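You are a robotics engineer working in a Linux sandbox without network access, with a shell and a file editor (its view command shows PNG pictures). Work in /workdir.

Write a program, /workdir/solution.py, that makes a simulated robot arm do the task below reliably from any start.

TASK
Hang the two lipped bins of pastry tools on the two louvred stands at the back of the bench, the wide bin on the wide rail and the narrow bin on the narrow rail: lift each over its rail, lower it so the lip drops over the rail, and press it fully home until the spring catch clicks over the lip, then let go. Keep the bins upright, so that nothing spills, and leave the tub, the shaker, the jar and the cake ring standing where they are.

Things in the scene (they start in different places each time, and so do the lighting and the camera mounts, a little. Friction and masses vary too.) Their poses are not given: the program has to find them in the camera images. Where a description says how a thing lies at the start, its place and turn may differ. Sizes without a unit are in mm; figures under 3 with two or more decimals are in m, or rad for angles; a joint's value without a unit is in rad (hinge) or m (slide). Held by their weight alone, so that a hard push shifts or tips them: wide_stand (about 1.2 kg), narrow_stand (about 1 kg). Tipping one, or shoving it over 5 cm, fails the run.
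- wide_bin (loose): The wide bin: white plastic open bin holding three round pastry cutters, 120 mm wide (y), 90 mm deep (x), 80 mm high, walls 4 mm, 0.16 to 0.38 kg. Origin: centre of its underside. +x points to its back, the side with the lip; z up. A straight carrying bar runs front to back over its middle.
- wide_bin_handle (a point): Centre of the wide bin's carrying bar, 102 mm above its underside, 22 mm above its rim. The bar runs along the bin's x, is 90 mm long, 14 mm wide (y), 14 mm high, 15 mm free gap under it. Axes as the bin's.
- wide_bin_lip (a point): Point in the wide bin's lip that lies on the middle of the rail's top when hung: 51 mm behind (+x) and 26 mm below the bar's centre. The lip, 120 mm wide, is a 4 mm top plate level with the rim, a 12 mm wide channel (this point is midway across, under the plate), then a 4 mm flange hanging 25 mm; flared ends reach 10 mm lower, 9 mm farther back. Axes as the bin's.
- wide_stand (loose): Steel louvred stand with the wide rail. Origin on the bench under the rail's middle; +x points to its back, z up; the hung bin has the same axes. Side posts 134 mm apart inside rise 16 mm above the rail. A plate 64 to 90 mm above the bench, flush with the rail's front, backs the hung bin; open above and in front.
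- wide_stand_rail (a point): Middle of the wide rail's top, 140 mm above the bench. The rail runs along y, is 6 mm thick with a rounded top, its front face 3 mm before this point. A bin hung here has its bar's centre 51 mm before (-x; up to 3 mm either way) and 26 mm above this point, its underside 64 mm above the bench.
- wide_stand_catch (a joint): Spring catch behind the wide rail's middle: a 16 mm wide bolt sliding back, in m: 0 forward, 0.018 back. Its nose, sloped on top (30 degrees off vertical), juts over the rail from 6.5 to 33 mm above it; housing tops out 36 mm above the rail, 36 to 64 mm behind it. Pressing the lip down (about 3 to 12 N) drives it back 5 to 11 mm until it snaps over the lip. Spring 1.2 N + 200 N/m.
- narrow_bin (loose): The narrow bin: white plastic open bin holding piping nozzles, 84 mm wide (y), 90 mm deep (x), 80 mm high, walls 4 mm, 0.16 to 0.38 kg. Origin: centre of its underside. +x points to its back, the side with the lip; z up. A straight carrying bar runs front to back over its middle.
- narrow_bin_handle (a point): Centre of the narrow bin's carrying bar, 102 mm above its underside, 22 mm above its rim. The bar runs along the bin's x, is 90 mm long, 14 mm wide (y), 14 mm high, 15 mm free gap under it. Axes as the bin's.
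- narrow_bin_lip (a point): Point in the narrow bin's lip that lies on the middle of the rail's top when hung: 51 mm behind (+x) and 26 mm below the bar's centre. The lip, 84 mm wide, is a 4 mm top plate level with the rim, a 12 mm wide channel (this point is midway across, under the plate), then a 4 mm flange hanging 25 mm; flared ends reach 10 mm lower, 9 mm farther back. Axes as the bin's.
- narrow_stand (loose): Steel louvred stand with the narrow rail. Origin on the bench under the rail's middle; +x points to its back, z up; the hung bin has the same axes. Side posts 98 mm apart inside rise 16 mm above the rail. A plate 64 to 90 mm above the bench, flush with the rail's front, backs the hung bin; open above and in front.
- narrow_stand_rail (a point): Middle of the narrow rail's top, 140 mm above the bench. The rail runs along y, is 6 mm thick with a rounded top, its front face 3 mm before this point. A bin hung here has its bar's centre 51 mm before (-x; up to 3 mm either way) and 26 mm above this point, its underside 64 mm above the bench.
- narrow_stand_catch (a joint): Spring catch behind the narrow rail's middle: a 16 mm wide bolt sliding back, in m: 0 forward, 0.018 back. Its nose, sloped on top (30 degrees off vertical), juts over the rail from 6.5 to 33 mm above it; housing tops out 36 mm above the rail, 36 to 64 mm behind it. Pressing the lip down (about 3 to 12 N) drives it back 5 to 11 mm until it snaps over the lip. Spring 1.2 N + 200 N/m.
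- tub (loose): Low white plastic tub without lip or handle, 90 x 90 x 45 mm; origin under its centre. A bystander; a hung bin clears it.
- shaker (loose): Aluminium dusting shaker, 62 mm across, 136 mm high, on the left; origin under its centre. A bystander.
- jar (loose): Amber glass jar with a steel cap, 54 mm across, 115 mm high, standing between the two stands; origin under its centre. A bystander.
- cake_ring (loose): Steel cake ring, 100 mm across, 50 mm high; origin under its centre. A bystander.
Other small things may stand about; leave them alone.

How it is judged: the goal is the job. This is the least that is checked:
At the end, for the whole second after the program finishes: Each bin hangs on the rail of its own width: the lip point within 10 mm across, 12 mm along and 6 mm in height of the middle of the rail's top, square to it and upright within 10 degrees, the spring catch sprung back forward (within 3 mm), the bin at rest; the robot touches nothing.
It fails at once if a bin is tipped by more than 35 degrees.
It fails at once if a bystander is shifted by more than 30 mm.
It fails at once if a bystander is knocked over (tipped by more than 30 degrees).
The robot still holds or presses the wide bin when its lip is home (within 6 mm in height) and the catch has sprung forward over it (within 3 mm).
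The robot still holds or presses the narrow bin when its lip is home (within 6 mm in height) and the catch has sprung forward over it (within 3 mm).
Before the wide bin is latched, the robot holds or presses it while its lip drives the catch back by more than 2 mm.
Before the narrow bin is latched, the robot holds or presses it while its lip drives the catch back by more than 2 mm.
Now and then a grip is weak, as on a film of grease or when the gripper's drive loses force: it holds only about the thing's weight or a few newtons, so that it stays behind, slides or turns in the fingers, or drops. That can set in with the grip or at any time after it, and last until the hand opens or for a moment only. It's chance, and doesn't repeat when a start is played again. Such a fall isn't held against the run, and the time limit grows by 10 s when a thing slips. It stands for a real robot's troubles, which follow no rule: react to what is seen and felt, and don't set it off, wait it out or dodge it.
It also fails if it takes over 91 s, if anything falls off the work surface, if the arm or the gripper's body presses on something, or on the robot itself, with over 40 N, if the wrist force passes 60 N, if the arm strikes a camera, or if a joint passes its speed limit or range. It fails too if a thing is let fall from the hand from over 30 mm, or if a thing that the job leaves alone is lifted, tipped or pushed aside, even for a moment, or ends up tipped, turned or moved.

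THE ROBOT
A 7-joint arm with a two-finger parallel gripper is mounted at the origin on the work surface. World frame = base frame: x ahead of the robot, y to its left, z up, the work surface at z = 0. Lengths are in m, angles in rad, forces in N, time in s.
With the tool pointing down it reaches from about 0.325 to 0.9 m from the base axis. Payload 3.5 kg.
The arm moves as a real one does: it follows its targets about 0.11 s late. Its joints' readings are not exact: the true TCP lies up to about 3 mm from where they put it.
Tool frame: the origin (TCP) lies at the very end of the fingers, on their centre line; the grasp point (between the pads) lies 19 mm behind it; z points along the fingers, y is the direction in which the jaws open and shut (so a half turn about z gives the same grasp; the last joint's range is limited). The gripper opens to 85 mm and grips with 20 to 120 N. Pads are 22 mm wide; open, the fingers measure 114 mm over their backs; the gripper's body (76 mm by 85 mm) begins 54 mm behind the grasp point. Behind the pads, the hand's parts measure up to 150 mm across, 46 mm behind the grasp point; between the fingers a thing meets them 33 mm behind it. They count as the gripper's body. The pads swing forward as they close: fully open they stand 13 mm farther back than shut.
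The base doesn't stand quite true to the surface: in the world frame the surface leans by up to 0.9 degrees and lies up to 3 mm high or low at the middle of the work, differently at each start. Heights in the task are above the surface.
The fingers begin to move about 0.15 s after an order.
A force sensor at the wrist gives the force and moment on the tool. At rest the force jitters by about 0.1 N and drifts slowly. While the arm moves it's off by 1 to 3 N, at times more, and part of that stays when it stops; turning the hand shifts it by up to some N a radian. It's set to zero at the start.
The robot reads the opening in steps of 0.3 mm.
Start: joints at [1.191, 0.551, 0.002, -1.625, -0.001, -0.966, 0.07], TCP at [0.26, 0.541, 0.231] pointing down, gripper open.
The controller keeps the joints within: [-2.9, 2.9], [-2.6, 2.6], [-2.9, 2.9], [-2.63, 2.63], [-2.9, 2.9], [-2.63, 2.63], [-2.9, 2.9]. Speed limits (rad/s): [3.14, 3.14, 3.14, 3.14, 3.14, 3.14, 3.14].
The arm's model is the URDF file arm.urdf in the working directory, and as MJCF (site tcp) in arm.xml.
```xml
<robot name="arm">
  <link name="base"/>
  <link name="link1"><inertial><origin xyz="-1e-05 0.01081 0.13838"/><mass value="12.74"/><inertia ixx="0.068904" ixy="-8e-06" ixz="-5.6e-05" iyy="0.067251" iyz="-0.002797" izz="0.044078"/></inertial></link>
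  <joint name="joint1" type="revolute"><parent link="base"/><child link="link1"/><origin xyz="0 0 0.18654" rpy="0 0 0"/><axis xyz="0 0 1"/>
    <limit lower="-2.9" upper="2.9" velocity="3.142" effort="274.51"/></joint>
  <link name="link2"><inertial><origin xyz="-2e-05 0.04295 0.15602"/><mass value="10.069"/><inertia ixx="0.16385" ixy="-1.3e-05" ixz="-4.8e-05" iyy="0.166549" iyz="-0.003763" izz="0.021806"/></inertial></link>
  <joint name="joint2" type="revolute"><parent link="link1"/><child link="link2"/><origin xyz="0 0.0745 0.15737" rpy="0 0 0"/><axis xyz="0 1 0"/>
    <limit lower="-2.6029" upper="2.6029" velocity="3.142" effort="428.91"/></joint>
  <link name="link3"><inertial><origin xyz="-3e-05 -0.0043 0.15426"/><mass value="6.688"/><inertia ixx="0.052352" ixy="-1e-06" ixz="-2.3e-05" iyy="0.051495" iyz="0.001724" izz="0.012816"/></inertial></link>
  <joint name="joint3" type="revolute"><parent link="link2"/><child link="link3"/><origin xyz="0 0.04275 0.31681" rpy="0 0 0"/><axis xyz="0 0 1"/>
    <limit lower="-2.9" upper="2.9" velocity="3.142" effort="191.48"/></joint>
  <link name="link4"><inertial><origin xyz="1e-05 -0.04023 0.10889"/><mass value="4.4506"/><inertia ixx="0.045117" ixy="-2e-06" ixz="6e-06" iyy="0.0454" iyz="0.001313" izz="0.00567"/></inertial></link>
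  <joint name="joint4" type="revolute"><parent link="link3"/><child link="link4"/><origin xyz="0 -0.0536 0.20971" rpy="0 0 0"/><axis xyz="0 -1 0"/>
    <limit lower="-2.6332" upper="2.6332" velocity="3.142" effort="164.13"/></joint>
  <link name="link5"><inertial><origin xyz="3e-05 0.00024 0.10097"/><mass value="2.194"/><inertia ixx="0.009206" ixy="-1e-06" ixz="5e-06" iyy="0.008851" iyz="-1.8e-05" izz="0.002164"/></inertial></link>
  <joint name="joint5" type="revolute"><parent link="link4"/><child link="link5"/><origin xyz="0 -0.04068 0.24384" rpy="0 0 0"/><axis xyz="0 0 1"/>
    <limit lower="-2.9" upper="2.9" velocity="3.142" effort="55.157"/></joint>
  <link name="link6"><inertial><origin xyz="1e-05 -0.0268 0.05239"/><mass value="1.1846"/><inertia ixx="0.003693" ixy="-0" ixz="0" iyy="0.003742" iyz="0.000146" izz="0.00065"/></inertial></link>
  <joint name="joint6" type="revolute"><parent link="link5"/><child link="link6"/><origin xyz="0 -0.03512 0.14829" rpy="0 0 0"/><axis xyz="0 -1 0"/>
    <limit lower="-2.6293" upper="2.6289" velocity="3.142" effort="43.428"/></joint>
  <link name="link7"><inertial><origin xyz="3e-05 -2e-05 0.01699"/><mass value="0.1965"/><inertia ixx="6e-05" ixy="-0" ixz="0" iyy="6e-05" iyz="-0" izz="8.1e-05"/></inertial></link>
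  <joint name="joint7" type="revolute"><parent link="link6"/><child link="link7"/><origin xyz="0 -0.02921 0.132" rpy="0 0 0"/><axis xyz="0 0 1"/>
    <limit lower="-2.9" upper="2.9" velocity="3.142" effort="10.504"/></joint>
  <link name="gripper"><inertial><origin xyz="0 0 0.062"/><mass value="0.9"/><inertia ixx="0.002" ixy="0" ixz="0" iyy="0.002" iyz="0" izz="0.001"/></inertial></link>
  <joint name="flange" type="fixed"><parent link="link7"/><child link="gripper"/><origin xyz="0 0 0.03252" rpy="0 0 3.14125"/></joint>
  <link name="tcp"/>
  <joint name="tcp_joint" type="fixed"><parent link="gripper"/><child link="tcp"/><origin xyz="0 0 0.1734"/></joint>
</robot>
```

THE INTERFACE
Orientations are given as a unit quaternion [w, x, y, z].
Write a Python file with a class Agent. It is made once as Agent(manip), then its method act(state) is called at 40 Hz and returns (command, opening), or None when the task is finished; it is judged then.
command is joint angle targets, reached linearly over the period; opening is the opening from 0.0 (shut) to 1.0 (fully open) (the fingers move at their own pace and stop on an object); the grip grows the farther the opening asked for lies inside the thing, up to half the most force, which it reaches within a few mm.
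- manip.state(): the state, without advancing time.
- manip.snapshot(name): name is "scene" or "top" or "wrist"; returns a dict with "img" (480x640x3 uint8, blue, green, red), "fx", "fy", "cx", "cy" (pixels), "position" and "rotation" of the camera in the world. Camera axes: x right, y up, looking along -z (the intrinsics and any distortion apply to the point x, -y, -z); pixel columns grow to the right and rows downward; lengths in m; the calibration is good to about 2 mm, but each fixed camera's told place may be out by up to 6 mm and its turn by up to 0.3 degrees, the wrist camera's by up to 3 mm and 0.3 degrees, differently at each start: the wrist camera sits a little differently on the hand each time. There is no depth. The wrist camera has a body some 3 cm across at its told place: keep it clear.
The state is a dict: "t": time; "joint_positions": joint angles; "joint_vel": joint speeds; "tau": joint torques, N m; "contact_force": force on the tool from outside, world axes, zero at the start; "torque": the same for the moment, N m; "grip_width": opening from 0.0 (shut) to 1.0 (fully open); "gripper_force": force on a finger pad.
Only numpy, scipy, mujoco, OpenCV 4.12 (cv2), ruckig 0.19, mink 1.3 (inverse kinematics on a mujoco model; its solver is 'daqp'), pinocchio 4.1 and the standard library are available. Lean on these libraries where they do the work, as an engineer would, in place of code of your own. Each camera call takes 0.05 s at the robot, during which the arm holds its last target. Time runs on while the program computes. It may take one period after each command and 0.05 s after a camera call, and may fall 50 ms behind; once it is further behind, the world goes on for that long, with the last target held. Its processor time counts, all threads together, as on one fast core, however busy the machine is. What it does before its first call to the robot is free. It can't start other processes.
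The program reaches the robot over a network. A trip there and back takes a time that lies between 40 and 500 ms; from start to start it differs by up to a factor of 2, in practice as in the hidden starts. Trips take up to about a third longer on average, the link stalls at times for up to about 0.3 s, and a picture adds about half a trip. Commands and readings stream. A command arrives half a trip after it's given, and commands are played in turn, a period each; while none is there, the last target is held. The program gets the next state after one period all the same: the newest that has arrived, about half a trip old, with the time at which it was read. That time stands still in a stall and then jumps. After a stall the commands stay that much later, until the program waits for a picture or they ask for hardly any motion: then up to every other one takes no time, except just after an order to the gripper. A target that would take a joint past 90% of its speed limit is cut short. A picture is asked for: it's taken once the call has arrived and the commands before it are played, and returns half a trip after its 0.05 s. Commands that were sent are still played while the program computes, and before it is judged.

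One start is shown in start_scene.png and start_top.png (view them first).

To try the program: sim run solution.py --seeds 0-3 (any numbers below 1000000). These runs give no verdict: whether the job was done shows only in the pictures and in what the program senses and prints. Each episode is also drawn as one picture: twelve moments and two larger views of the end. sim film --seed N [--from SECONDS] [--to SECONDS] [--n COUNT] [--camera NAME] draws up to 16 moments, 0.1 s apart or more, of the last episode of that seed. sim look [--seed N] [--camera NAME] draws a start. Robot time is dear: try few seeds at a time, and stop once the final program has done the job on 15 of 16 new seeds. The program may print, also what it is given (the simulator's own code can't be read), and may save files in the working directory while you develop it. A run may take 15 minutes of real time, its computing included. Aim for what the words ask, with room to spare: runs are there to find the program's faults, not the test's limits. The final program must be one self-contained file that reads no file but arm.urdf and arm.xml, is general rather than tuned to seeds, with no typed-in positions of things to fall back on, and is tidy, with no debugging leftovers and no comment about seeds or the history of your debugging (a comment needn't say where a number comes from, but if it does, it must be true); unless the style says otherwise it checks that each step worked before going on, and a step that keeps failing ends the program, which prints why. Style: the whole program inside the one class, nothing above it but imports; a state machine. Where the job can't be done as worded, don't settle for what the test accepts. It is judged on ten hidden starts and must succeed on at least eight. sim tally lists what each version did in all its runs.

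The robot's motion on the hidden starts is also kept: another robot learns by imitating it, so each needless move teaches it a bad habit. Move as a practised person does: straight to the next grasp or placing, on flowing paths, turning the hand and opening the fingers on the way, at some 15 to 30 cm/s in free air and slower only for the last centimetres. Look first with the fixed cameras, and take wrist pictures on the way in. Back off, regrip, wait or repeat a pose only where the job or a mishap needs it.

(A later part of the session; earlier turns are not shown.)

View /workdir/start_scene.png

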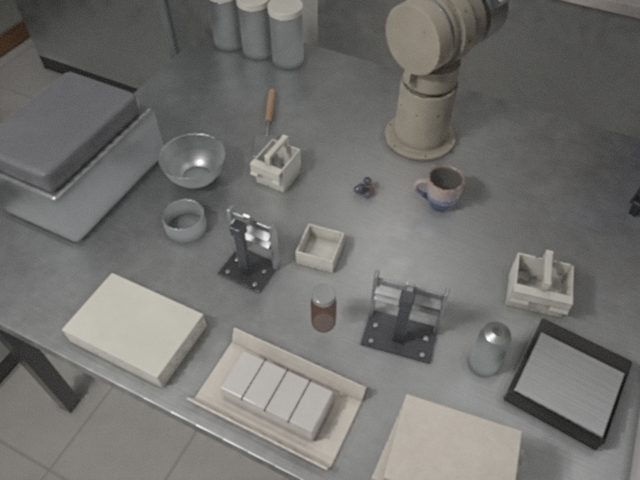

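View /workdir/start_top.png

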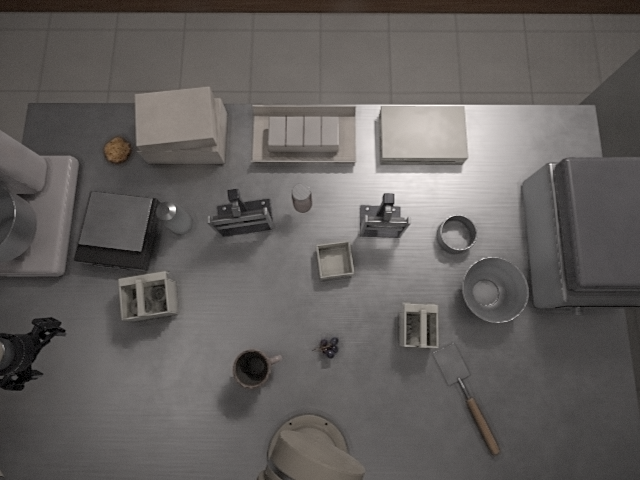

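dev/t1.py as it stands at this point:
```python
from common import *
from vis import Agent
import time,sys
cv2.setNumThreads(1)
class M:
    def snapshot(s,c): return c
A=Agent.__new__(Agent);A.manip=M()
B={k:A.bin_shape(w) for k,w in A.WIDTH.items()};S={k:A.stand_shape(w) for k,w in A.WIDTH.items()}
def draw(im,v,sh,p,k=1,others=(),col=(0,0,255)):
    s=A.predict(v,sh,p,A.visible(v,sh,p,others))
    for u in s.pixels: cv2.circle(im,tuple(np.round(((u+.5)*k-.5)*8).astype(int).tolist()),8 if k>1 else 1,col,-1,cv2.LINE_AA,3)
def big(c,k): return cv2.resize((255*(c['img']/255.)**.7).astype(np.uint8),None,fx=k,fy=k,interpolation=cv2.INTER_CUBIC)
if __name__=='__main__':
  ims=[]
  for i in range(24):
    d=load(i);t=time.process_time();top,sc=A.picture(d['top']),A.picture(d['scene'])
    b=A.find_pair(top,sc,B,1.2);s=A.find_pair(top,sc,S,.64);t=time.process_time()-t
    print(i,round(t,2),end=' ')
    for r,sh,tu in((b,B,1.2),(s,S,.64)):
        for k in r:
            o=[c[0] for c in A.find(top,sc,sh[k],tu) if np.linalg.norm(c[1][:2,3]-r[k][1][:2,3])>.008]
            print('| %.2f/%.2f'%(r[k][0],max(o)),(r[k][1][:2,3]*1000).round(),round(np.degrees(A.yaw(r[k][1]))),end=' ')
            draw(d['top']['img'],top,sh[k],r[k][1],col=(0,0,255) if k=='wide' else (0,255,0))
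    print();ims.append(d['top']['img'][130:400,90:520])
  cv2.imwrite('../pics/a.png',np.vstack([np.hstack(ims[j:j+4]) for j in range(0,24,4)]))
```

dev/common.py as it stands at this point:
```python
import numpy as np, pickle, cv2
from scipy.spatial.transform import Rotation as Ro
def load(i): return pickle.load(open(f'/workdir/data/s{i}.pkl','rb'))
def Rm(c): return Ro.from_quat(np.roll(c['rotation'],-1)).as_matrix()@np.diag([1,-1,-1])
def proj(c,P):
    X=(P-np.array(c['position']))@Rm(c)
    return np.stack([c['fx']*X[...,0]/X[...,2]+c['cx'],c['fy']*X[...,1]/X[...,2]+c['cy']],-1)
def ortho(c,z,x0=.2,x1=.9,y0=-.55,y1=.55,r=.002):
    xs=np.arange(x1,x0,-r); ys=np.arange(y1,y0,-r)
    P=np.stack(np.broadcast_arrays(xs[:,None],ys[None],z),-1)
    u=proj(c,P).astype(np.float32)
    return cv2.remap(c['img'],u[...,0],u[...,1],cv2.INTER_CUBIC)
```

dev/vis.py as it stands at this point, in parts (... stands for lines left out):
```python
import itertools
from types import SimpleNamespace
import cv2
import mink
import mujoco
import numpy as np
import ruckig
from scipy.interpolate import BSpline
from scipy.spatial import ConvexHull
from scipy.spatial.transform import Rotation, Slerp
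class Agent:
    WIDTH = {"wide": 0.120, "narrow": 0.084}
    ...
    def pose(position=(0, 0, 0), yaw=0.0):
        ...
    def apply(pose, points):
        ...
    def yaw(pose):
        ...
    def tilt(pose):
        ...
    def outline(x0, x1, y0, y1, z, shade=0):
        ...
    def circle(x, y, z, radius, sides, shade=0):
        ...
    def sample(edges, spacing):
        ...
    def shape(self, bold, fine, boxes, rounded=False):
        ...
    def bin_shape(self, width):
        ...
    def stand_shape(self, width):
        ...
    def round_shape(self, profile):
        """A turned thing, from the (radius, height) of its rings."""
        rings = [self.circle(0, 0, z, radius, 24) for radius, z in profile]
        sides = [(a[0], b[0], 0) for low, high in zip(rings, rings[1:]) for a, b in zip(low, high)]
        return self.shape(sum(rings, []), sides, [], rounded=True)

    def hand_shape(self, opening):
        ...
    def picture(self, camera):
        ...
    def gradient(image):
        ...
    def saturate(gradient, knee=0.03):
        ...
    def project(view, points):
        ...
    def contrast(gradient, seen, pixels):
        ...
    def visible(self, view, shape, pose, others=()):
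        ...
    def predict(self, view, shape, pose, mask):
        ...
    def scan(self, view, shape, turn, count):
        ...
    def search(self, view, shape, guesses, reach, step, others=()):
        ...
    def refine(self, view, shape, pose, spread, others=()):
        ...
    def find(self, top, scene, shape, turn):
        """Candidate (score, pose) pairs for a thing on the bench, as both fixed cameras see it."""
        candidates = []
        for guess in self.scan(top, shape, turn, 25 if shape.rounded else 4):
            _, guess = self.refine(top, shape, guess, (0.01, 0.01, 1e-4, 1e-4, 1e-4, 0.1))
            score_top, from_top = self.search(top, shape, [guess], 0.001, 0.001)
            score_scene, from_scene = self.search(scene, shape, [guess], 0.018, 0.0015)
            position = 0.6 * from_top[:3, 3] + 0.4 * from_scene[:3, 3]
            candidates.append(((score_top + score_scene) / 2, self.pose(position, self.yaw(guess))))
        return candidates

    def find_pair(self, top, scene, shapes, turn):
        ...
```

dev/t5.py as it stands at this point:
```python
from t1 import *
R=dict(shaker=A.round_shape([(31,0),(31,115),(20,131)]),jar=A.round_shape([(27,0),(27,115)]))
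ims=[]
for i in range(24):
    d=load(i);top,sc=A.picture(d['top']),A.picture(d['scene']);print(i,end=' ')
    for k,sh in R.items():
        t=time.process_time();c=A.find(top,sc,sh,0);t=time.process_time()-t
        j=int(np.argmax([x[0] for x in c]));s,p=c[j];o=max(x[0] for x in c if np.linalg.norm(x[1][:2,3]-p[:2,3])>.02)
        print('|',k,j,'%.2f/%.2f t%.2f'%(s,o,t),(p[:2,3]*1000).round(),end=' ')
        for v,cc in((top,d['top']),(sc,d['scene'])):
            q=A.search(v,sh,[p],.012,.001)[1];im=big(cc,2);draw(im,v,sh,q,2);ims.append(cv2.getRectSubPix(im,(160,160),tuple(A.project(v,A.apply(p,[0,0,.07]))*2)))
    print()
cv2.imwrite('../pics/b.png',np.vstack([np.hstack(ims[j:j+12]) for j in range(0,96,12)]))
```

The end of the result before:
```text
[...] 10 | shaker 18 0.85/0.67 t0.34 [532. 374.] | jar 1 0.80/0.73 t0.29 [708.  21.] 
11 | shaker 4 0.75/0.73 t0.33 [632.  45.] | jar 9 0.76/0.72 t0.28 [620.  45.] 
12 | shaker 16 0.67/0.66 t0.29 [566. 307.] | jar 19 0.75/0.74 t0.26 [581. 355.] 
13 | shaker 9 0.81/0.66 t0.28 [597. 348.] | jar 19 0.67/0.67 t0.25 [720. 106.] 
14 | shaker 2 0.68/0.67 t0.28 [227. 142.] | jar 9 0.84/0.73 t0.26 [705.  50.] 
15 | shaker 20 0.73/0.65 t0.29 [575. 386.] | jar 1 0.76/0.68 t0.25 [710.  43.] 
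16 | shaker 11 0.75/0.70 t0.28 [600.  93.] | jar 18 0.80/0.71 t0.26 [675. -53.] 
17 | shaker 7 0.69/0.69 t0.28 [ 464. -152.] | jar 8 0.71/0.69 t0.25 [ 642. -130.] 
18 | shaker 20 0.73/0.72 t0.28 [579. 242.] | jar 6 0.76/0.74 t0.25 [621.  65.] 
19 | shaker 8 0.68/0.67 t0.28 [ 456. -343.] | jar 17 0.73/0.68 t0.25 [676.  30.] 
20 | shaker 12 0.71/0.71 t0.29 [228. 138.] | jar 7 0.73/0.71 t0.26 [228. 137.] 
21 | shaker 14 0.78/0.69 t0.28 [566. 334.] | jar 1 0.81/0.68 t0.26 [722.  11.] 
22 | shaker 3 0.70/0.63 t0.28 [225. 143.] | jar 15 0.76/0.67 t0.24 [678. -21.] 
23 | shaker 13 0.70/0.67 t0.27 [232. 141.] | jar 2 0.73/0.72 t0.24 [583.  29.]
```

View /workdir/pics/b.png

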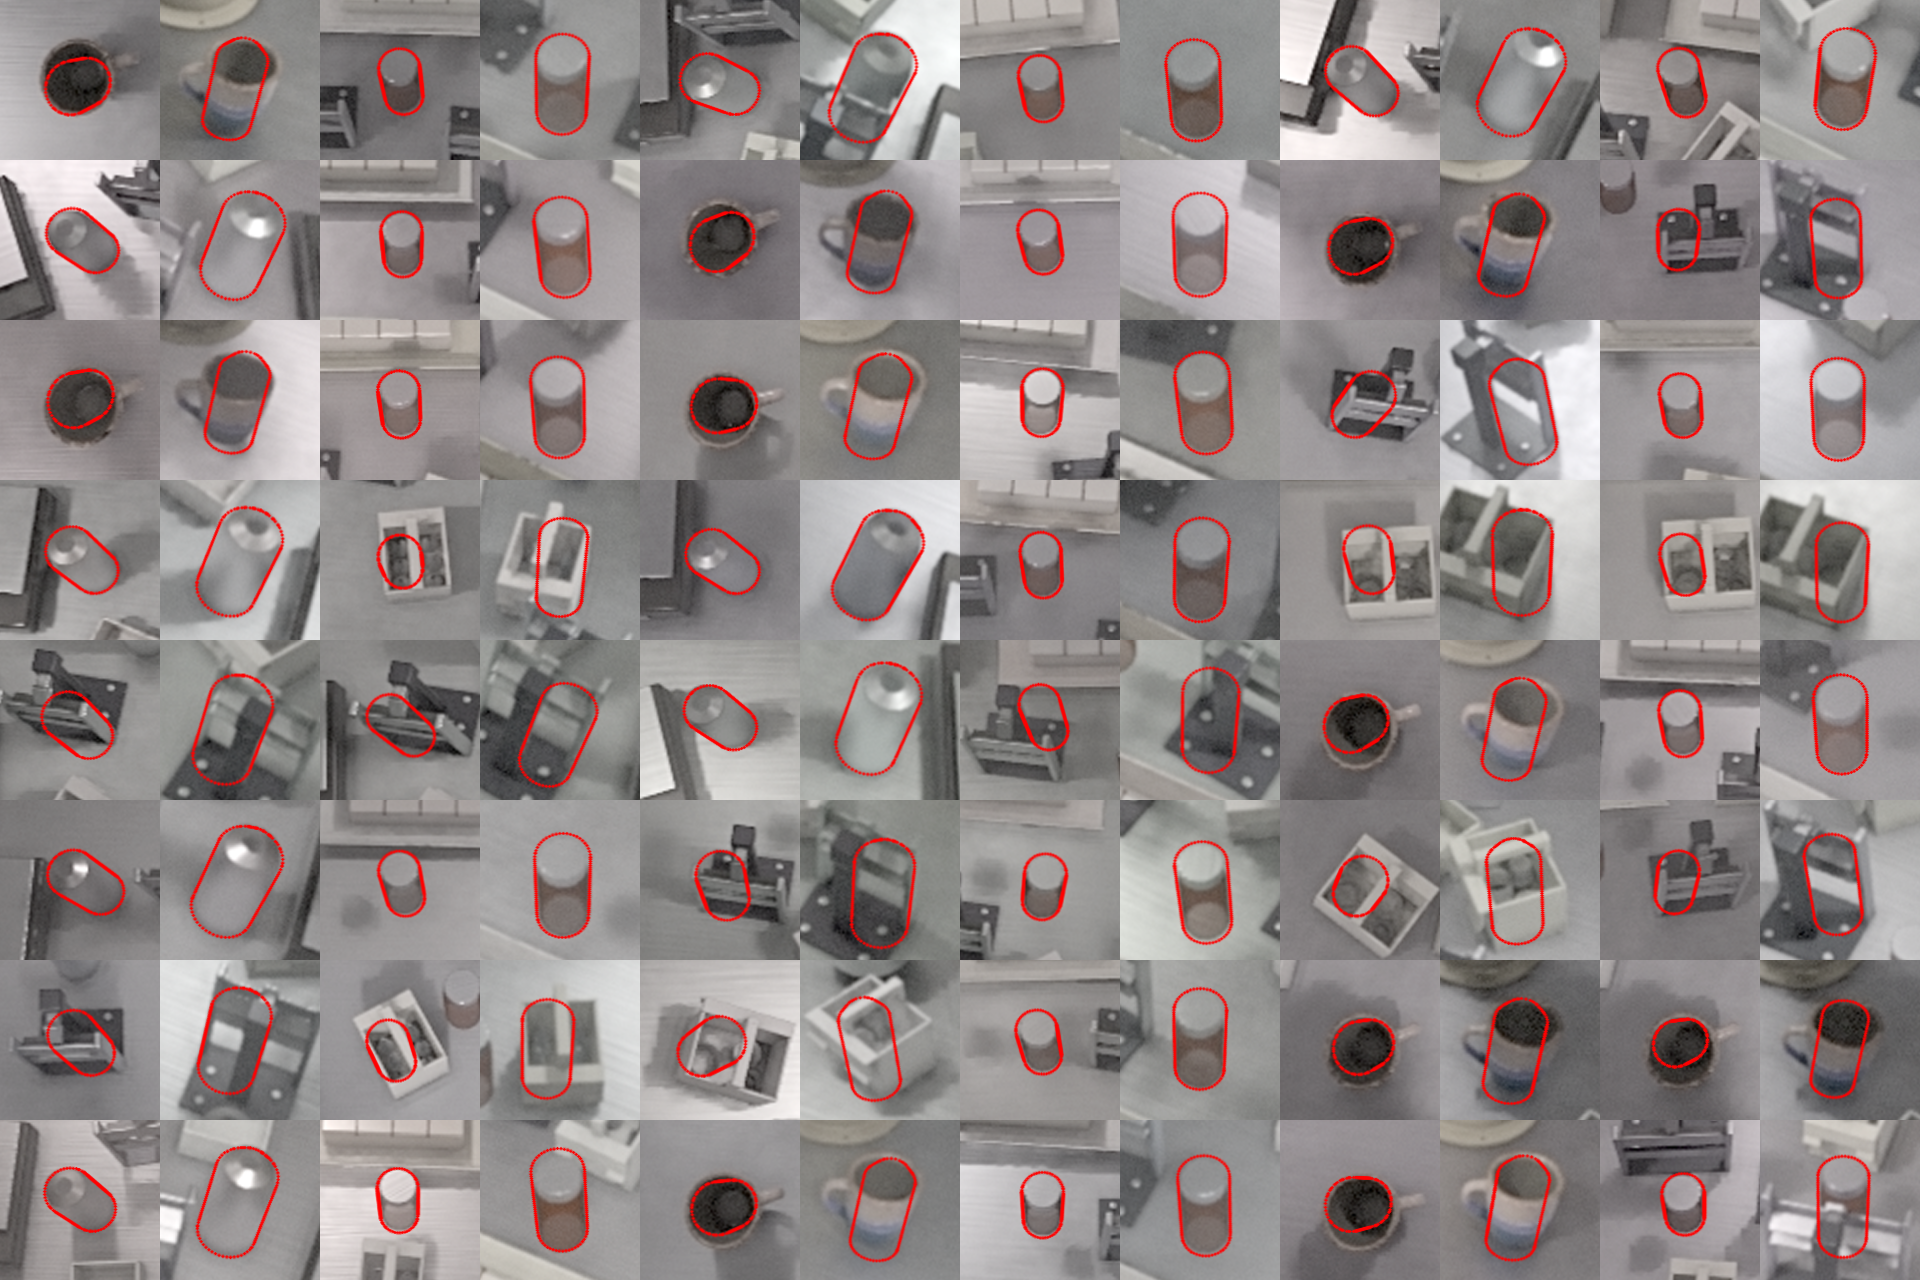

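```bash
cd /workdir/dev; export OMP_NUM_THREADS=1 OPENBLAS_NUM_THREADS=1
python - <<'E'
s=open('vis.py').read()
s=s.replace("25 if shape.rounded else 4","4")
s=s.replace('''    #vision>''','''
    def find_round(self, views, shape, y_range, known):
        """Score and pose of a turned thing, from how well edge directions follow its silhouette.

        known lists (shape, pose) pairs: they hide parts of it and show each camera's error."""
        layers = []
        for view in views:
            gx, gy = cv2.split(self.saturate(view.gradient, knee=0.012))
            errors = [self.search(view, body, [place], 0.012, 0.001)[1][:3, 3] - place[:3, 3]
                      for body, place in known]
            true = SimpleNamespace(**vars(view))
            true.pose = self.pose(-np.mean(errors, axis=0)) @ view.pose
            directions = np.dstack([gx * gx - gy * gy, 2 * gx * gy])
            for body, place in known:
                for box in body.boxes:
                    corners = self.project(true, self.apply(place, list(itertools.product(*box))))
                    cv2.fillConvexPoly(directions, cv2.convexHull(np.int32(corners.round())), 0)
            layers.append((true, directions))
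        ticks = np.arange(-0.04, 0.04, 0.002)
        shifts = np.array(list(itertools.product(ticks, ticks, [0])), np.float32)
        best = (-1.0, None)
        for x, y in itertools.product(np.arange(0.38, 0.8, 0.08), np.arange(*y_range, 0.08)):
            tile, scores = self.pose((x, y, 0)), 0
            for view, directions in layers:
                seen = self.predict(view, shape, tile, self.visible(view, shape, tile))
                if len(seen.pixels) >= self.FEWEST_POINTS:
                    nx, ny = seen.normals.T
                    seen.normals = np.column_stack([nx * nx - ny * ny, 2 * nx * ny])
                    pixels = np.float32(seen.pixels[:, None]) + shifts @ np.float32(seen.flow)
                    scores = scores + self.contrast(directions, seen, pixels).mean(axis=0) / 2
            if np.max(scores) > best[0]:
                best = (np.max(scores), self.pose(shifts[np.argmax(scores)]) @ tile)
        return best
    #vision>''')
s=s.replace("radius, 24) for","radius, 24, 1) for").replace("(a[0], b[0], 0)","(a[0], b[0], 1)")
open('vis.py','w').write(s)
E
cat > t5.py <<'E'
from t1 import *
R=dict(shaker=A.round_shape([(31,0),(31,115),(20,131)]),jar=A.round_shape([(27,0),(27,115)]))
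ims=[]
for i in range(24):
    d=load(i);top,sc=A.picture(d['top']),A.picture(d['scene']);print(i,end=' ')
    b=A.find_pair(top,sc,B,1.2);s=A.find_pair(top,sc,S,.64);known=[(B[k],b[k][1]) for k in B]+[(S[k],s[k][1]) for k in S];ys=sorted(s[k][1][1,3] for k in S)
    for k,sh in R.items():
        t=time.process_time();q,p=A.find_round((top,sc),sh,(.1,.55) if k=='shaker' else (ys[0],ys[1]+.04),known);t=time.process_time()-t
        cl=min(np.linalg.norm(np.maximum(abs(A.apply(np.linalg.inv(s[n][1]),p[:3,3])[:2]-[-.051,0])-[.045,A.WIDTH[n]/2],0)) for n in S)-(.031 if k=='shaker' else .027)
        print('|',k,'%.2f t%.2f gap %.0f'%(q,t,cl*1e3),(p[:2,3]*1000).round(),end=' ')
        for v,cc in((top,d['top']),):
            im=big(cc,2);draw(im,v,sh,p,2);ims.append(cv2.getRectSubPix(im,(140,140),tuple(A.project(v,A.apply(p,[0,0,.07]))*2)))
    print()
cv2.imwrite('../pics/b.png',np.vstack([np.hstack(ims[j:j+8]) for j in range(0,48,8)]))
E
python t5.py
```

View /workdir/pics/b.png

```text
0 | shaker 0.47 t0.23 gap 141 [558. 362.] | jar 0.72 t0.15 gap 84 [694.  28.] 
1 | shaker 0.58 t0.23 gap -31 [514. 368.] | jar 0.71 t0.30 gap 238 [708.  -5.] 
2 | shaker 0.67 t0.22 gap 62 [566. 360.] | jar 0.69 t0.21 gap 109 [706. 124.] 
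3 | shaker 0.74 t0.21 gap 18 [558. 326.] | jar 0.74 t0.21 gap 100 [702. -34.] 
4 | shaker 0.62 t0.21 gap -22 [538. 376.] | jar 0.73 t0.26 gap 197 [698.  20.] 
5 | shaker 0.38 t0.23 gap 55 [582. 308.] | jar 0.65 t0.19 gap 98 [688.  -8.] 
6 | shaker 0.66 t0.22 gap 76 [544. 322.] | jar 0.78 t0.19 gap 109 [718.  -8.] 
7 | shaker 0.49 t0.24 gap 135 [590. 330.] | jar 0.70 t0.18 gap 130 [706. -28.] 
8 | shaker 0.65 t0.23 gap 7 [556. 352.] | jar 0.76 t0.28 gap 154 [684.  20.] 
9 | shaker 0.63 t0.24 gap 195 [568. 362.] | jar 0.68 t0.20 gap 121 [696. -33.] 
10 | shaker 0.75 t0.24 gap 170 [530. 370.] | jar 0.73 t0.15 gap 69 [706.  20.] 
11 | shaker 0.47 t0.25 gap 178 [414. 450.] | jar 0.66 t0.26 gap 56 [ 574. -121.] 
12 | shaker 0.51 t0.24 gap 131 [708. 238.] | jar 0.69 t0.25 gap 177 [668. 119.] 
13 | shaker 0.68 t0.28 gap 124 [598. 348.] | jar 0.65 t0.24 gap 73 [656. -27.] 
14 | shaker 0.39 t0.27 gap 38 [582. 372.] | jar 0.73 t0.21 gap 100 [704.  51.] 
15 | shaker 0.65 t0.25 gap 79 [572. 380.] | jar 0.69 t0.29 gap 181 [708.  43.] 
16 | shaker 0.42 t0.24 gap 171 [590. 310.] | jar 0.72 t0.20 gap 103 [676. -53.] 
17 | shaker 0.48 t0.25 gap 100 [534. 386.] | jar 0.71 t0.21 gap 104 [692.  -5.] 
18 | shaker 0.54 t0.24 gap 133 [714. 266.] | jar 0.65 t0.26 gap 150 [680. -16.] 
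19 | shaker 0.52 t0.25 gap 82 [580. 388.] | jar 0.64 t0.20 gap 57 [672.  28.] 
20 | shaker 0.61 t0.25 gap 99 [512. 356.] | jar 0.74 t0.23 gap 90 [678.  -4.] 
21 | shaker 0.69 t0.24 gap 32 [566. 334.] | jar 0.72 t0.24 gap 174 [722.  12.] 
22 | shaker 0.71 t0.25 gap 104 [506. 370.] | jar 0.68 t0.23 gap 84 [676. -21.] 
23 | shaker 0.72 t0.24 gap 235 [590. 370.] | jar 0.49 t0.13 gap -27 [580.  28.]
```

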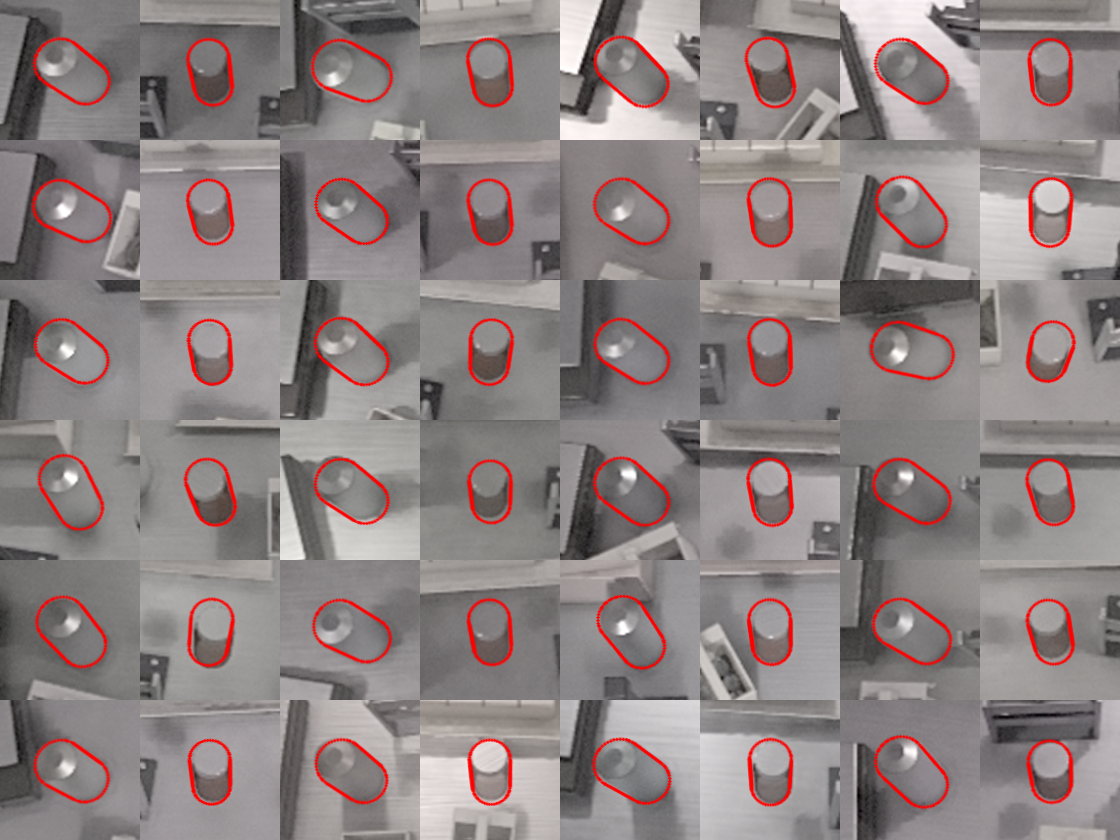

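```bash
cd /workdir/dev; cat > head.py <<'E'
import itertools
from types import SimpleNamespace

import cv2
import mink
import mujoco
import numpy as np
import ruckig
from scipy.interpolate import BSpline
from scipy.ndimage import gaussian_filter1d
from scipy.spatial import ConvexHull
from scipy.spatial.transform import Rotation, Slerp


class Agent:
    """Hangs the two lipped bins on their stands.

    A state machine: each state is a generator that yields commands and returns the next state.
    """

    PERIOD = 0.025
    WIDTH = {"wide": 0.120, "narrow": 0.084}
    ROUND = {"shaker": (0.031, 0.136), "jar": (0.027, 0.115)}  # radius, height
    LIP = (0.051, 0, 0.076)  # in the bin's frame
    RAIL = (0, 0, 0.140)  # in the stand's frame
    HUNG = (-0.051, 0, 0.064)  # the hung bin in the stand's frame
    HOVER = (-0.078, 0, 0.140)  # from here the wrist camera sees both lip and stand
    GRASP = (0.012, 0, 0.083)  # TCP in the bin's frame, camera on the lip's side
    PEEK = (-0.025, 0, 0.190)  # TCP in the bin's frame for the picture on the way in
    TRAVEL_HEIGHT = 0.215  # the empty fingers clear the stands and a hung bin
    OPEN = 0.5
    SPEED = 0.28
    FEWEST_POINTS = 20
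    GOOD_MATCH = 0.6
    MOST_TRIES = 4

    def __init__(self, manip):
        cv2.setNumThreads(1)
        self.manip = manip
        model = mujoco.MjModel.from_xml_path("arm.xml")
        self.commanded, self.measured = mink.Configuration(model), mink.Configuration(model)
        self.reach = mink.FrameTask("tcp", "site", position_cost=1.0, orientation_cost=0.5)
        self.elbow = mink.PostureTask(model, cost=[0, 0, 0.05, 0, 0, 0, 0])
        self.limits = [mink.ConfigurationLimit(model)]
        self.bin_shapes = {name: self.bin_shape(w) for name, w in self.WIDTH.items()}
        self.stand_shapes = {name: self.stand_shape(w) for name, w in self.WIDTH.items()}
        self.round_shapes = {"shaker": self.round_shape([(31, 0), (31, 115), (20, 131)]),
                             "jar": self.round_shape([(27, 0), (27, 115)])}
        self.bins, self.stands, self.rounds = {}, {}, {}  # poses by name
        self.todo = []  # bins still to hang, the current one first
        self.tries = 0
        self.state = None
        self.target = None  # commanded tool pose
        self.opening = 1.0
        self.mount = None  # wrist camera in the tool frame
        self.held = None  # gripped bin in the tool frame
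        self.running = self.survey()

    def act(self, state):
        self.state = state
        while self.running is not None:
            try:
                return next(self.running)
            except StopIteration as ended:
                self.running = ended.value() if ended.value else None
        return None

E
cat > ctl.py <<'E'
    # ------------------------------------------------------------------ states

    def survey(self):
        """Finds everything with the fixed cameras and chooses which bin goes first."""
        self.commanded.update(np.array(self.state["joint_positions"]))
        self.elbow.set_target_from_configuration(self.commanded)
        self.target = self.tool()
        yield self.command()
        top, scene, wrist = map(self.picture, ("top", "scene", "wrist"))
        self.state = self.manip.state()
        self.mount = np.linalg.inv(self.tool()) @ wrist.pose
        self.bins = {n: p for n, (s, p) in self.find_pair(top, scene, self.bin_shapes, 1.2).items()}
        self.stands = {n: p for n, (s, p) in self.find_pair(top, scene, self.stand_shapes, .56).items()}
        self.todo = sorted(self.bins, key=lambda n: -self.bins[n][1, 3])
        return self.approach

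    def approach(self):
        name = self.todo[0]
        self.opening = self.OPEN
        yield from self.travel(self.hand_at(self.bins[name], self.PEEK))
        view, _, hand = yield from self.look()
        match, pose = self.locate(view, self.bin_shapes[name], self.bins[name], [hand])
        self.bins[name] = pose
        return self.grasp

    def grasp(self):
        name = self.todo[0]
        goal = self.hand_at(self.bins[name], self.GRASP)
        yield from self.move(goal, [goal[:3, 3] + (0, 0, 0.05)], slow=(0.01, 0.08))
        yield from self.close()
        self.held = np.linalg.inv(goal) @ self.bins[name]
        return self.carry

    def carry(self):
        name = self.todo[0]
        goal = self.stands[name] @ self.pose(self.HOVER) @ np.linalg.inv(self.held)
        yield from self.move(goal, self.arch(goal, 0.2 + self.GRASP[2]), straight=(0.1, 0), stop=self.empty)
        if self.empty():
            return None
        return self.hang

    def hang(self):
        name = self.todo[0]
        bin_shape, stand_shape = self.bin_shapes[name], self.stand_shapes[name]
        view, tool, hand = yield from self.look()
        match, pose = self.locate(view, bin_shape, tool @ self.held, [hand])
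        self.held = np.linalg.inv(tool) @ pose
        match, stand = self.locate(view, stand_shape, self.stands[name], [hand, (bin_shape, pose)])
        self.stands[name] = stand
        goal = stand @ self.pose(np.add(self.HUNG, (0, 0, -0.002))) @ np.linalg.inv(self.held)
        vias = [goal[:3, 3] + stand[:3, 2] * rise for rise in (0.075, 0.055, 0.04)]
        yield from self.move(goal, vias, slow=(0.045, 0.04), straight=(0, 0.05),
                             stop=lambda: np.linalg.norm(self.state["contact_force"]) > 30)
        yield from self.hold(0.4)
        view, tool, hand = yield from self.look()
        match, pose = self.locate(view, bin_shape, tool @ self.held, [hand])
        match, stand = self.locate(view, stand_shape, self.stands[name], [hand, (bin_shape, pose)])
        return self.release

    def release(self):
        self.opening = self.OPEN
        yield from self.hold(0.6)
        yield from self.look()
        self.todo.pop(0)
        if self.todo:
            return self.approach
        yield from self.move(self.pose((0, 0, 0.06)) @ self.target)

    # ------------------------------------------------------------------ sensing

    def tool(self):
        self.measured.update(np.array(self.state["joint_positions"]))
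        return self.measured.get_transform_frame_to_world("tcp", "site").as_matrix()

    def empty(self):
        return self.state["grip_width"] < 0.08

    def look(self):
        """Takes a wrist picture. Returns it, the tool's pose and the hand as a (shape, pose)."""
        yield from self.hold(0.1)
        view = self.picture("wrist")
        self.state = self.manip.state()
        tool = view.pose @ np.linalg.inv(self.mount)
        return view, tool, (self.hand_shape(self.state["grip_width"]), tool)

    def locate(self, view, shape, guess, others):
        guesses = [guess @ self.pose((0, 0, z), yaw)
                   for z in (-0.005, 0, 0.005) for yaw in (-0.04, -0.02, 0, 0.02, 0.04)]
        _, pose = self.search(view, shape, guesses, 0.015, 0.001, others)
        return self.refine(view, shape, pose, (0.005, 0.005, 0.005, 0.01, 0.01, 0.05), others)

E
cat > mot.py <<'E'
    # ------------------------------------------------------------------ motion

    def hand_at(self, frame, point):
        """The tool pointing down at a point of a thing's frame, its x axis along the thing's."""
        return frame @ self.pose(point) @ np.diag([1.0, -1, -1, 1])

    def command(self):
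        self.reach.set_target(mink.SE3.from_matrix(self.target))
        for _ in range(2):
            velocity = mink.solve_ik(self.commanded, [self.reach, self.elbow], self.PERIOD, "daqp",
                                     damping=1e-6, limits=self.limits)
            self.commanded.integrate_inplace(velocity, self.PERIOD)
        return self.commanded.q, self.opening

    def hold(self, seconds, until=lambda: False):
        """Keeps the pose for the time given, or until the condition holds."""
        for _ in range(round(seconds / self.PERIOD)):
            yield self.command()
            if until():
                return True
        return False

    def close(self):
        """Shuts the fingers and waits until they have stopped."""
        widths = [self.state["grip_width"]] * 4
        self.opening = 0.0

        def stopped():
            widths.append(self.state["grip_width"])
            return widths[-1] < widths[0] - 0.1 and abs(widths[-5] - widths[-1]) < 0.005

        yield from self.hold(1.5, stopped)

    def arch(self, goal, height):
        """Control points of a path that rises to the height, crosses, and comes down on the goal."""
        start, end = self.target[:3, 3], goal[:3, 3]
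        up, over = np.append(start[:2], height), np.append(end[:2], height)
        lead = (over - up) * min(0.33, 0.07 / max(np.linalg.norm(over - up), 1e-6))
        vias = [up + lead, over - lead]
        if height - start[2] > 0.02:
            vias = [start + 0.6 * (up - start), up] + vias
        if height - end[2] > 0.03:
            vias += [over, end + 0.6 * (over - end)]
        return vias

    def travel(self, goal):
        """Moves the empty hand across the bench."""
        rise = np.clip(self.TRAVEL_HEIGHT - 0.025 - self.target[2, 3], 0, 0.05)
        yield from self.move(goal, self.arch(goal, self.TRAVEL_HEIGHT), straight=(rise, 0))

    def move(self, goal, vias=(), slow=None, straight=(0, 0), stop=lambda: False):
        """Moves the tool along a spline shaped by the vias. Returns False if stop() cut it short.

        slow is the (length, speed) of a careful last stretch; straight gives the lengths at the
        start and at the end over which the hand does not turn."""
        controls = np.array([self.target[:3, 3], *vias, goal[:3, 3]])
        degree = min(3, len(controls) - 1)
        knots = np.pad(np.linspace(0, 1, len(controls) - degree + 1), degree, mode="edge")
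        dense = BSpline(knots, controls, degree)(np.linspace(0, 1, 600))
        arc = np.append(0, np.cumsum(np.linalg.norm(np.diff(dense, axis=0), axis=1) + 1e-9))
        along, step = np.linspace(0, arc[-1], 200, retstep=True)
        points = np.column_stack([np.interp(along, arc, column) for column in dense.T])

        first, last = np.minimum(straight, 0.45 * arc[-1])
        turned = np.clip((along - first) / (arc[-1] - first - last), 0, 1)
        turned = turned ** 2 * (3 - 2 * turned)
        ends = Rotation.from_matrix([self.target[:3, :3], goal[:3, :3]])
        slerp = Slerp([0, 1], ends)

        # Seconds per metre: more in bends, where the hand turns fast, and in the last stretch.
        bend = np.linalg.norm(np.gradient(np.gradient(points, step, axis=0), step, axis=0), axis=1)
        twist = np.gradient(turned, step) * (ends[0].inv() * ends[1]).magnitude()
        pace = np.maximum(1 / self.SPEED, np.maximum(np.sqrt(bend / 1.2), twist / 1.3))
        if slow:
            before = np.maximum(arc[-1] - slow[0] - along, 0)
            pace = np.maximum(pace, 1 / np.sqrt(slow[1] ** 2 + before))
        times = np.append(0, np.cumsum(gaussian_filter1d(pace, 4, mode="nearest")[1:]) * step)

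        # Ruckig eases the path's clock in and out, and brakes along the path when told to stop.
        clock = ruckig.Ruckig(1, self.PERIOD)
        now, then = ruckig.InputParameter(1), ruckig.OutputParameter(1)
        now.current_position, now.target_position = [0.0], [times[-1]]
        now.max_velocity, now.max_acceleration, now.max_jerk = [1.0], [3.5], [18.0]
        result, complete = ruckig.Result.Working, True
        while result == ruckig.Result.Working:
            if complete and stop():
                complete = False
                now.control_interface = ruckig.ControlInterface.Velocity
                now.max_acceleration, now.max_jerk = [8.0], [100.0]
            result = clock.update(now, then)
            then.pass_to_input(now)
            time = then.new_position[0]
            self.target = self.pose([np.interp(time, times, column) for column in points.T])
            self.target[:3, :3] = slerp(np.interp(time, times, turned)).as_matrix()
            yield self.command()
        return complete

E
cat > dbg.py <<'E'


Base=Agent
class Agent(Base):
    def __init__(s,m):
        s.L=dict(shots=[],log=[],fits=[]);o=s
        class M:
            def state(_): return m.state()
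            def snapshot(_,n):
                r=m.snapshot(n);o.L['shots'].append((n,o.state['t'],o.running.__name__,r));return r
        super().__init__(M());s.last=None;s.seq=[]
    def refine(s,view,shape,pose,spread,others=()):
        r=super().refine(view,shape,pose,spread,others)
        if others:
            n=[k+'_bin' for k,v in s.bin_shapes.items() if v is shape]+[k+'_stand' for k,v in s.stand_shapes.items() if v is shape]
            s.L['fits'].append((len(s.L['shots'])-1,(n+['?'])[0],r[0],r[1],s.predict(view,shape,r[1],s.visible(view,shape,r[1],others)).pixels))
        return r
    def act(s,st):
        import pickle,hashlib,traceback
        try: r=super().act(st)
        except Exception: print(traceback.format_exc());r=None
        n=s.running.__name__ if s.running else None
        if n!=s.last: s.seq.append('%s@%.1f'%(n,st['t']));s.last=n
        s.L['log'].append((st,s.target.copy(),n))
        if r is None or 89<st['t']<89.1:
            s.manip.snapshot('top');s.manip.snapshot('scene');s.L['mount']=s.mount;s.L['end']=(s.bins,s.stands,s.rounds)
            f='/workdir/data/r_%s.pkl'%hashlib.md5(np.array(s.L['shots'][0][3]['position']).tobytes()).hexdigest()[:6]
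            pickle.dump(s.L,open(f,'wb'));print(' '.join(s.seq));print('FILE',f)
        return r
E
python - <<'E'
v=open('vis.py').read();v=v[v.index('    #<vision\n')+13:v.index('    #vision>')]
open('../solution.py','w').write(open('head.py').read()+open('ctl.py').read()+open('mot.py').read()+v)
E
cat > run.sh <<'E'
#!/bin/bash
cd /workdir; cat solution.py dev/dbg.py $2 > dev/traced.py
sim run dev/traced.py --seeds $1 | while IFS= read -r l; do if [[ $l =~ ^seed\ ([0-9]+): ]]; then s=${BASH_REMATCH[1]}; fi; if [[ $l =~ FILE\ (.*) ]]; then mv ${BASH_REMATCH[1]} data/r$s.pkl; else echo "$l"; fi; done
E
chmod +x run.sh
cat > rep.py <<'E'
from common import *
import sys,mujoco
np.set_printoptions(suppress=True,precision=1,linewidth=170,floatmode='fixed')
m=mujoco.MjModel.from_xml_path('/workdir/arm.xml');d=mujoco.MjData(m)
def fk(q):
    d.qpos[:]=q;mujoco.mj_kinematics(m,d);return d.site_xpos[0]*1000
def R(i): return pickle.load(open(f'/workdir/data/r{i}.pkl','rb'))
eu=lambda p:Ro.from_matrix(p[:3,:3]).as_euler('xyz',degrees=True)
def fits(i):
    L=R(i);b=None
    for k,n,s,p,px in L['fits']:
        c=L['shots'][k];T=np.eye(4);T[:3,:3]=Rm(c[3]);T[:3,3]=c[3]['position'];T=T@np.linalg.inv(L['mount'])
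        print(i,k,'%.1f'%c[1],c[2],n,'%.2f'%s,p[:3,3]*1e3,eu(p),end=' ')
        if 'bin' in n: b=p;h=np.diag([1,-1,-1,1])@np.linalg.inv(T)@p;print('bar in hand',(h@[0,0,.102,1])[:3]*1e3,eu(h))
        elif b is not None: r=np.linalg.inv(p)@b;print('lip',(r@[.051,0,.076,1])[:3]*1e3-[0,0,140],eu(r))
        else: print()
def trace(i,t0,t1,k=2):
    for s,T,n in R(i)['log'][::k]:
        if t0<=s['t']<=t1: print('%.2f'%s['t'],n,T[:3,3]*1e3,fk(s['joint_positions']),s['contact_force'],s['torque']*10,'%.3f %.1f'%(s['grip_width'],s['gripper_force']))
def pics(ids,ph=None,w=3):
    ims=[]
    for i in ids:
      L=R(i)
      for k,(n,t,p,c) in enumerate(L['shots']):
        if n!='wrist' or p=='survey' or (ph and p not in ph): continue
        im=(255*(c['img']/255.)**.7).astype(np.uint8);cv2.putText(im,'%d %s %.1f'%(i,p,t),(5,20),0,.6,(0,255,255),1)
        for f in L['fits']:
            if f[0]==k:
                for u in f[4]: cv2.circle(im,tuple(np.round(u*8).astype(int).tolist()),5,(0,0,255) if 'bin' in f[1] else (0,255,0),-1,cv2.LINE_AA,3)
        ims.append(im)
    while len(ims)%w: ims.append(ims[0]*0)
    cv2.imwrite('/workdir/pics/a.png',np.vstack([np.hstack(ims[j:j+w]) for j in range(0,len(ims),w)]))
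E
./run.sh 0; python -c "
from rep import *
fits(0);pics([0],('hang','release'))
t=[s['t'] for s,T,n in R(0)['log'] if n=='hang'][0];trace(0,t-3.2,t+3.6)"
```

View /workdir/pics/a.png

```text
seed 0: stopped at 23.95 s: the program stopped with an error, or used up its computing time (23.95 s, 1.26 s of it while the program computed)
  peaks (forces smoothed over 0.04 s; joint_speed as a share of its limit): {'wrist_N': 12.44, 'joint_speed': 0.27}
  printed:
    Traceback (most recent call last):
      File "/workdir/dev/traced.py", line 572, in act
        s.manip.snapshot('top');s.manip.snapshot('scene');s.L['mount']=s.mount;s.L['end']=(s.bins,s.stands,s.rounds)
        ~~~~~~~~~~~~~~~~^^^^^^^
      File "/workdir/dev/traced.py", line 556, in snapshot
        r=m.snapshot(n);o.L['shots'].append((n,o.state['t'],o.running.__name__,r));return r
                                                            ^^^^^^^^^^^^^^^^^^
    AttributeError: 'NoneType' object has no attribute '__name__'. Did you mean: '__ne__'?
seed 0 drawn, picture: /workdir/pics/film_26_0.png
1 run
Traceback (most recent call last):
  File "<string>", line 3, in <module>
    fits(0);pics([0],('hang','release'))
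    ~~~~^^^
  File "/workdir/dev/rep.py", line 10, in fits
    L=R(i);b=None
  File "/workdir/dev/rep.py", line 7, in R
    def R(i): return pickle.load(open(f'/workdir/data/r{i}.pkl','rb'))
                                 ~~~~^^^^^^^^^^^^^^^^^^^^^^^^^^^^^^^^
FileNotFoundError: [Errno 2] No such file or directory: '/workdir/data/r0.pkl'
```

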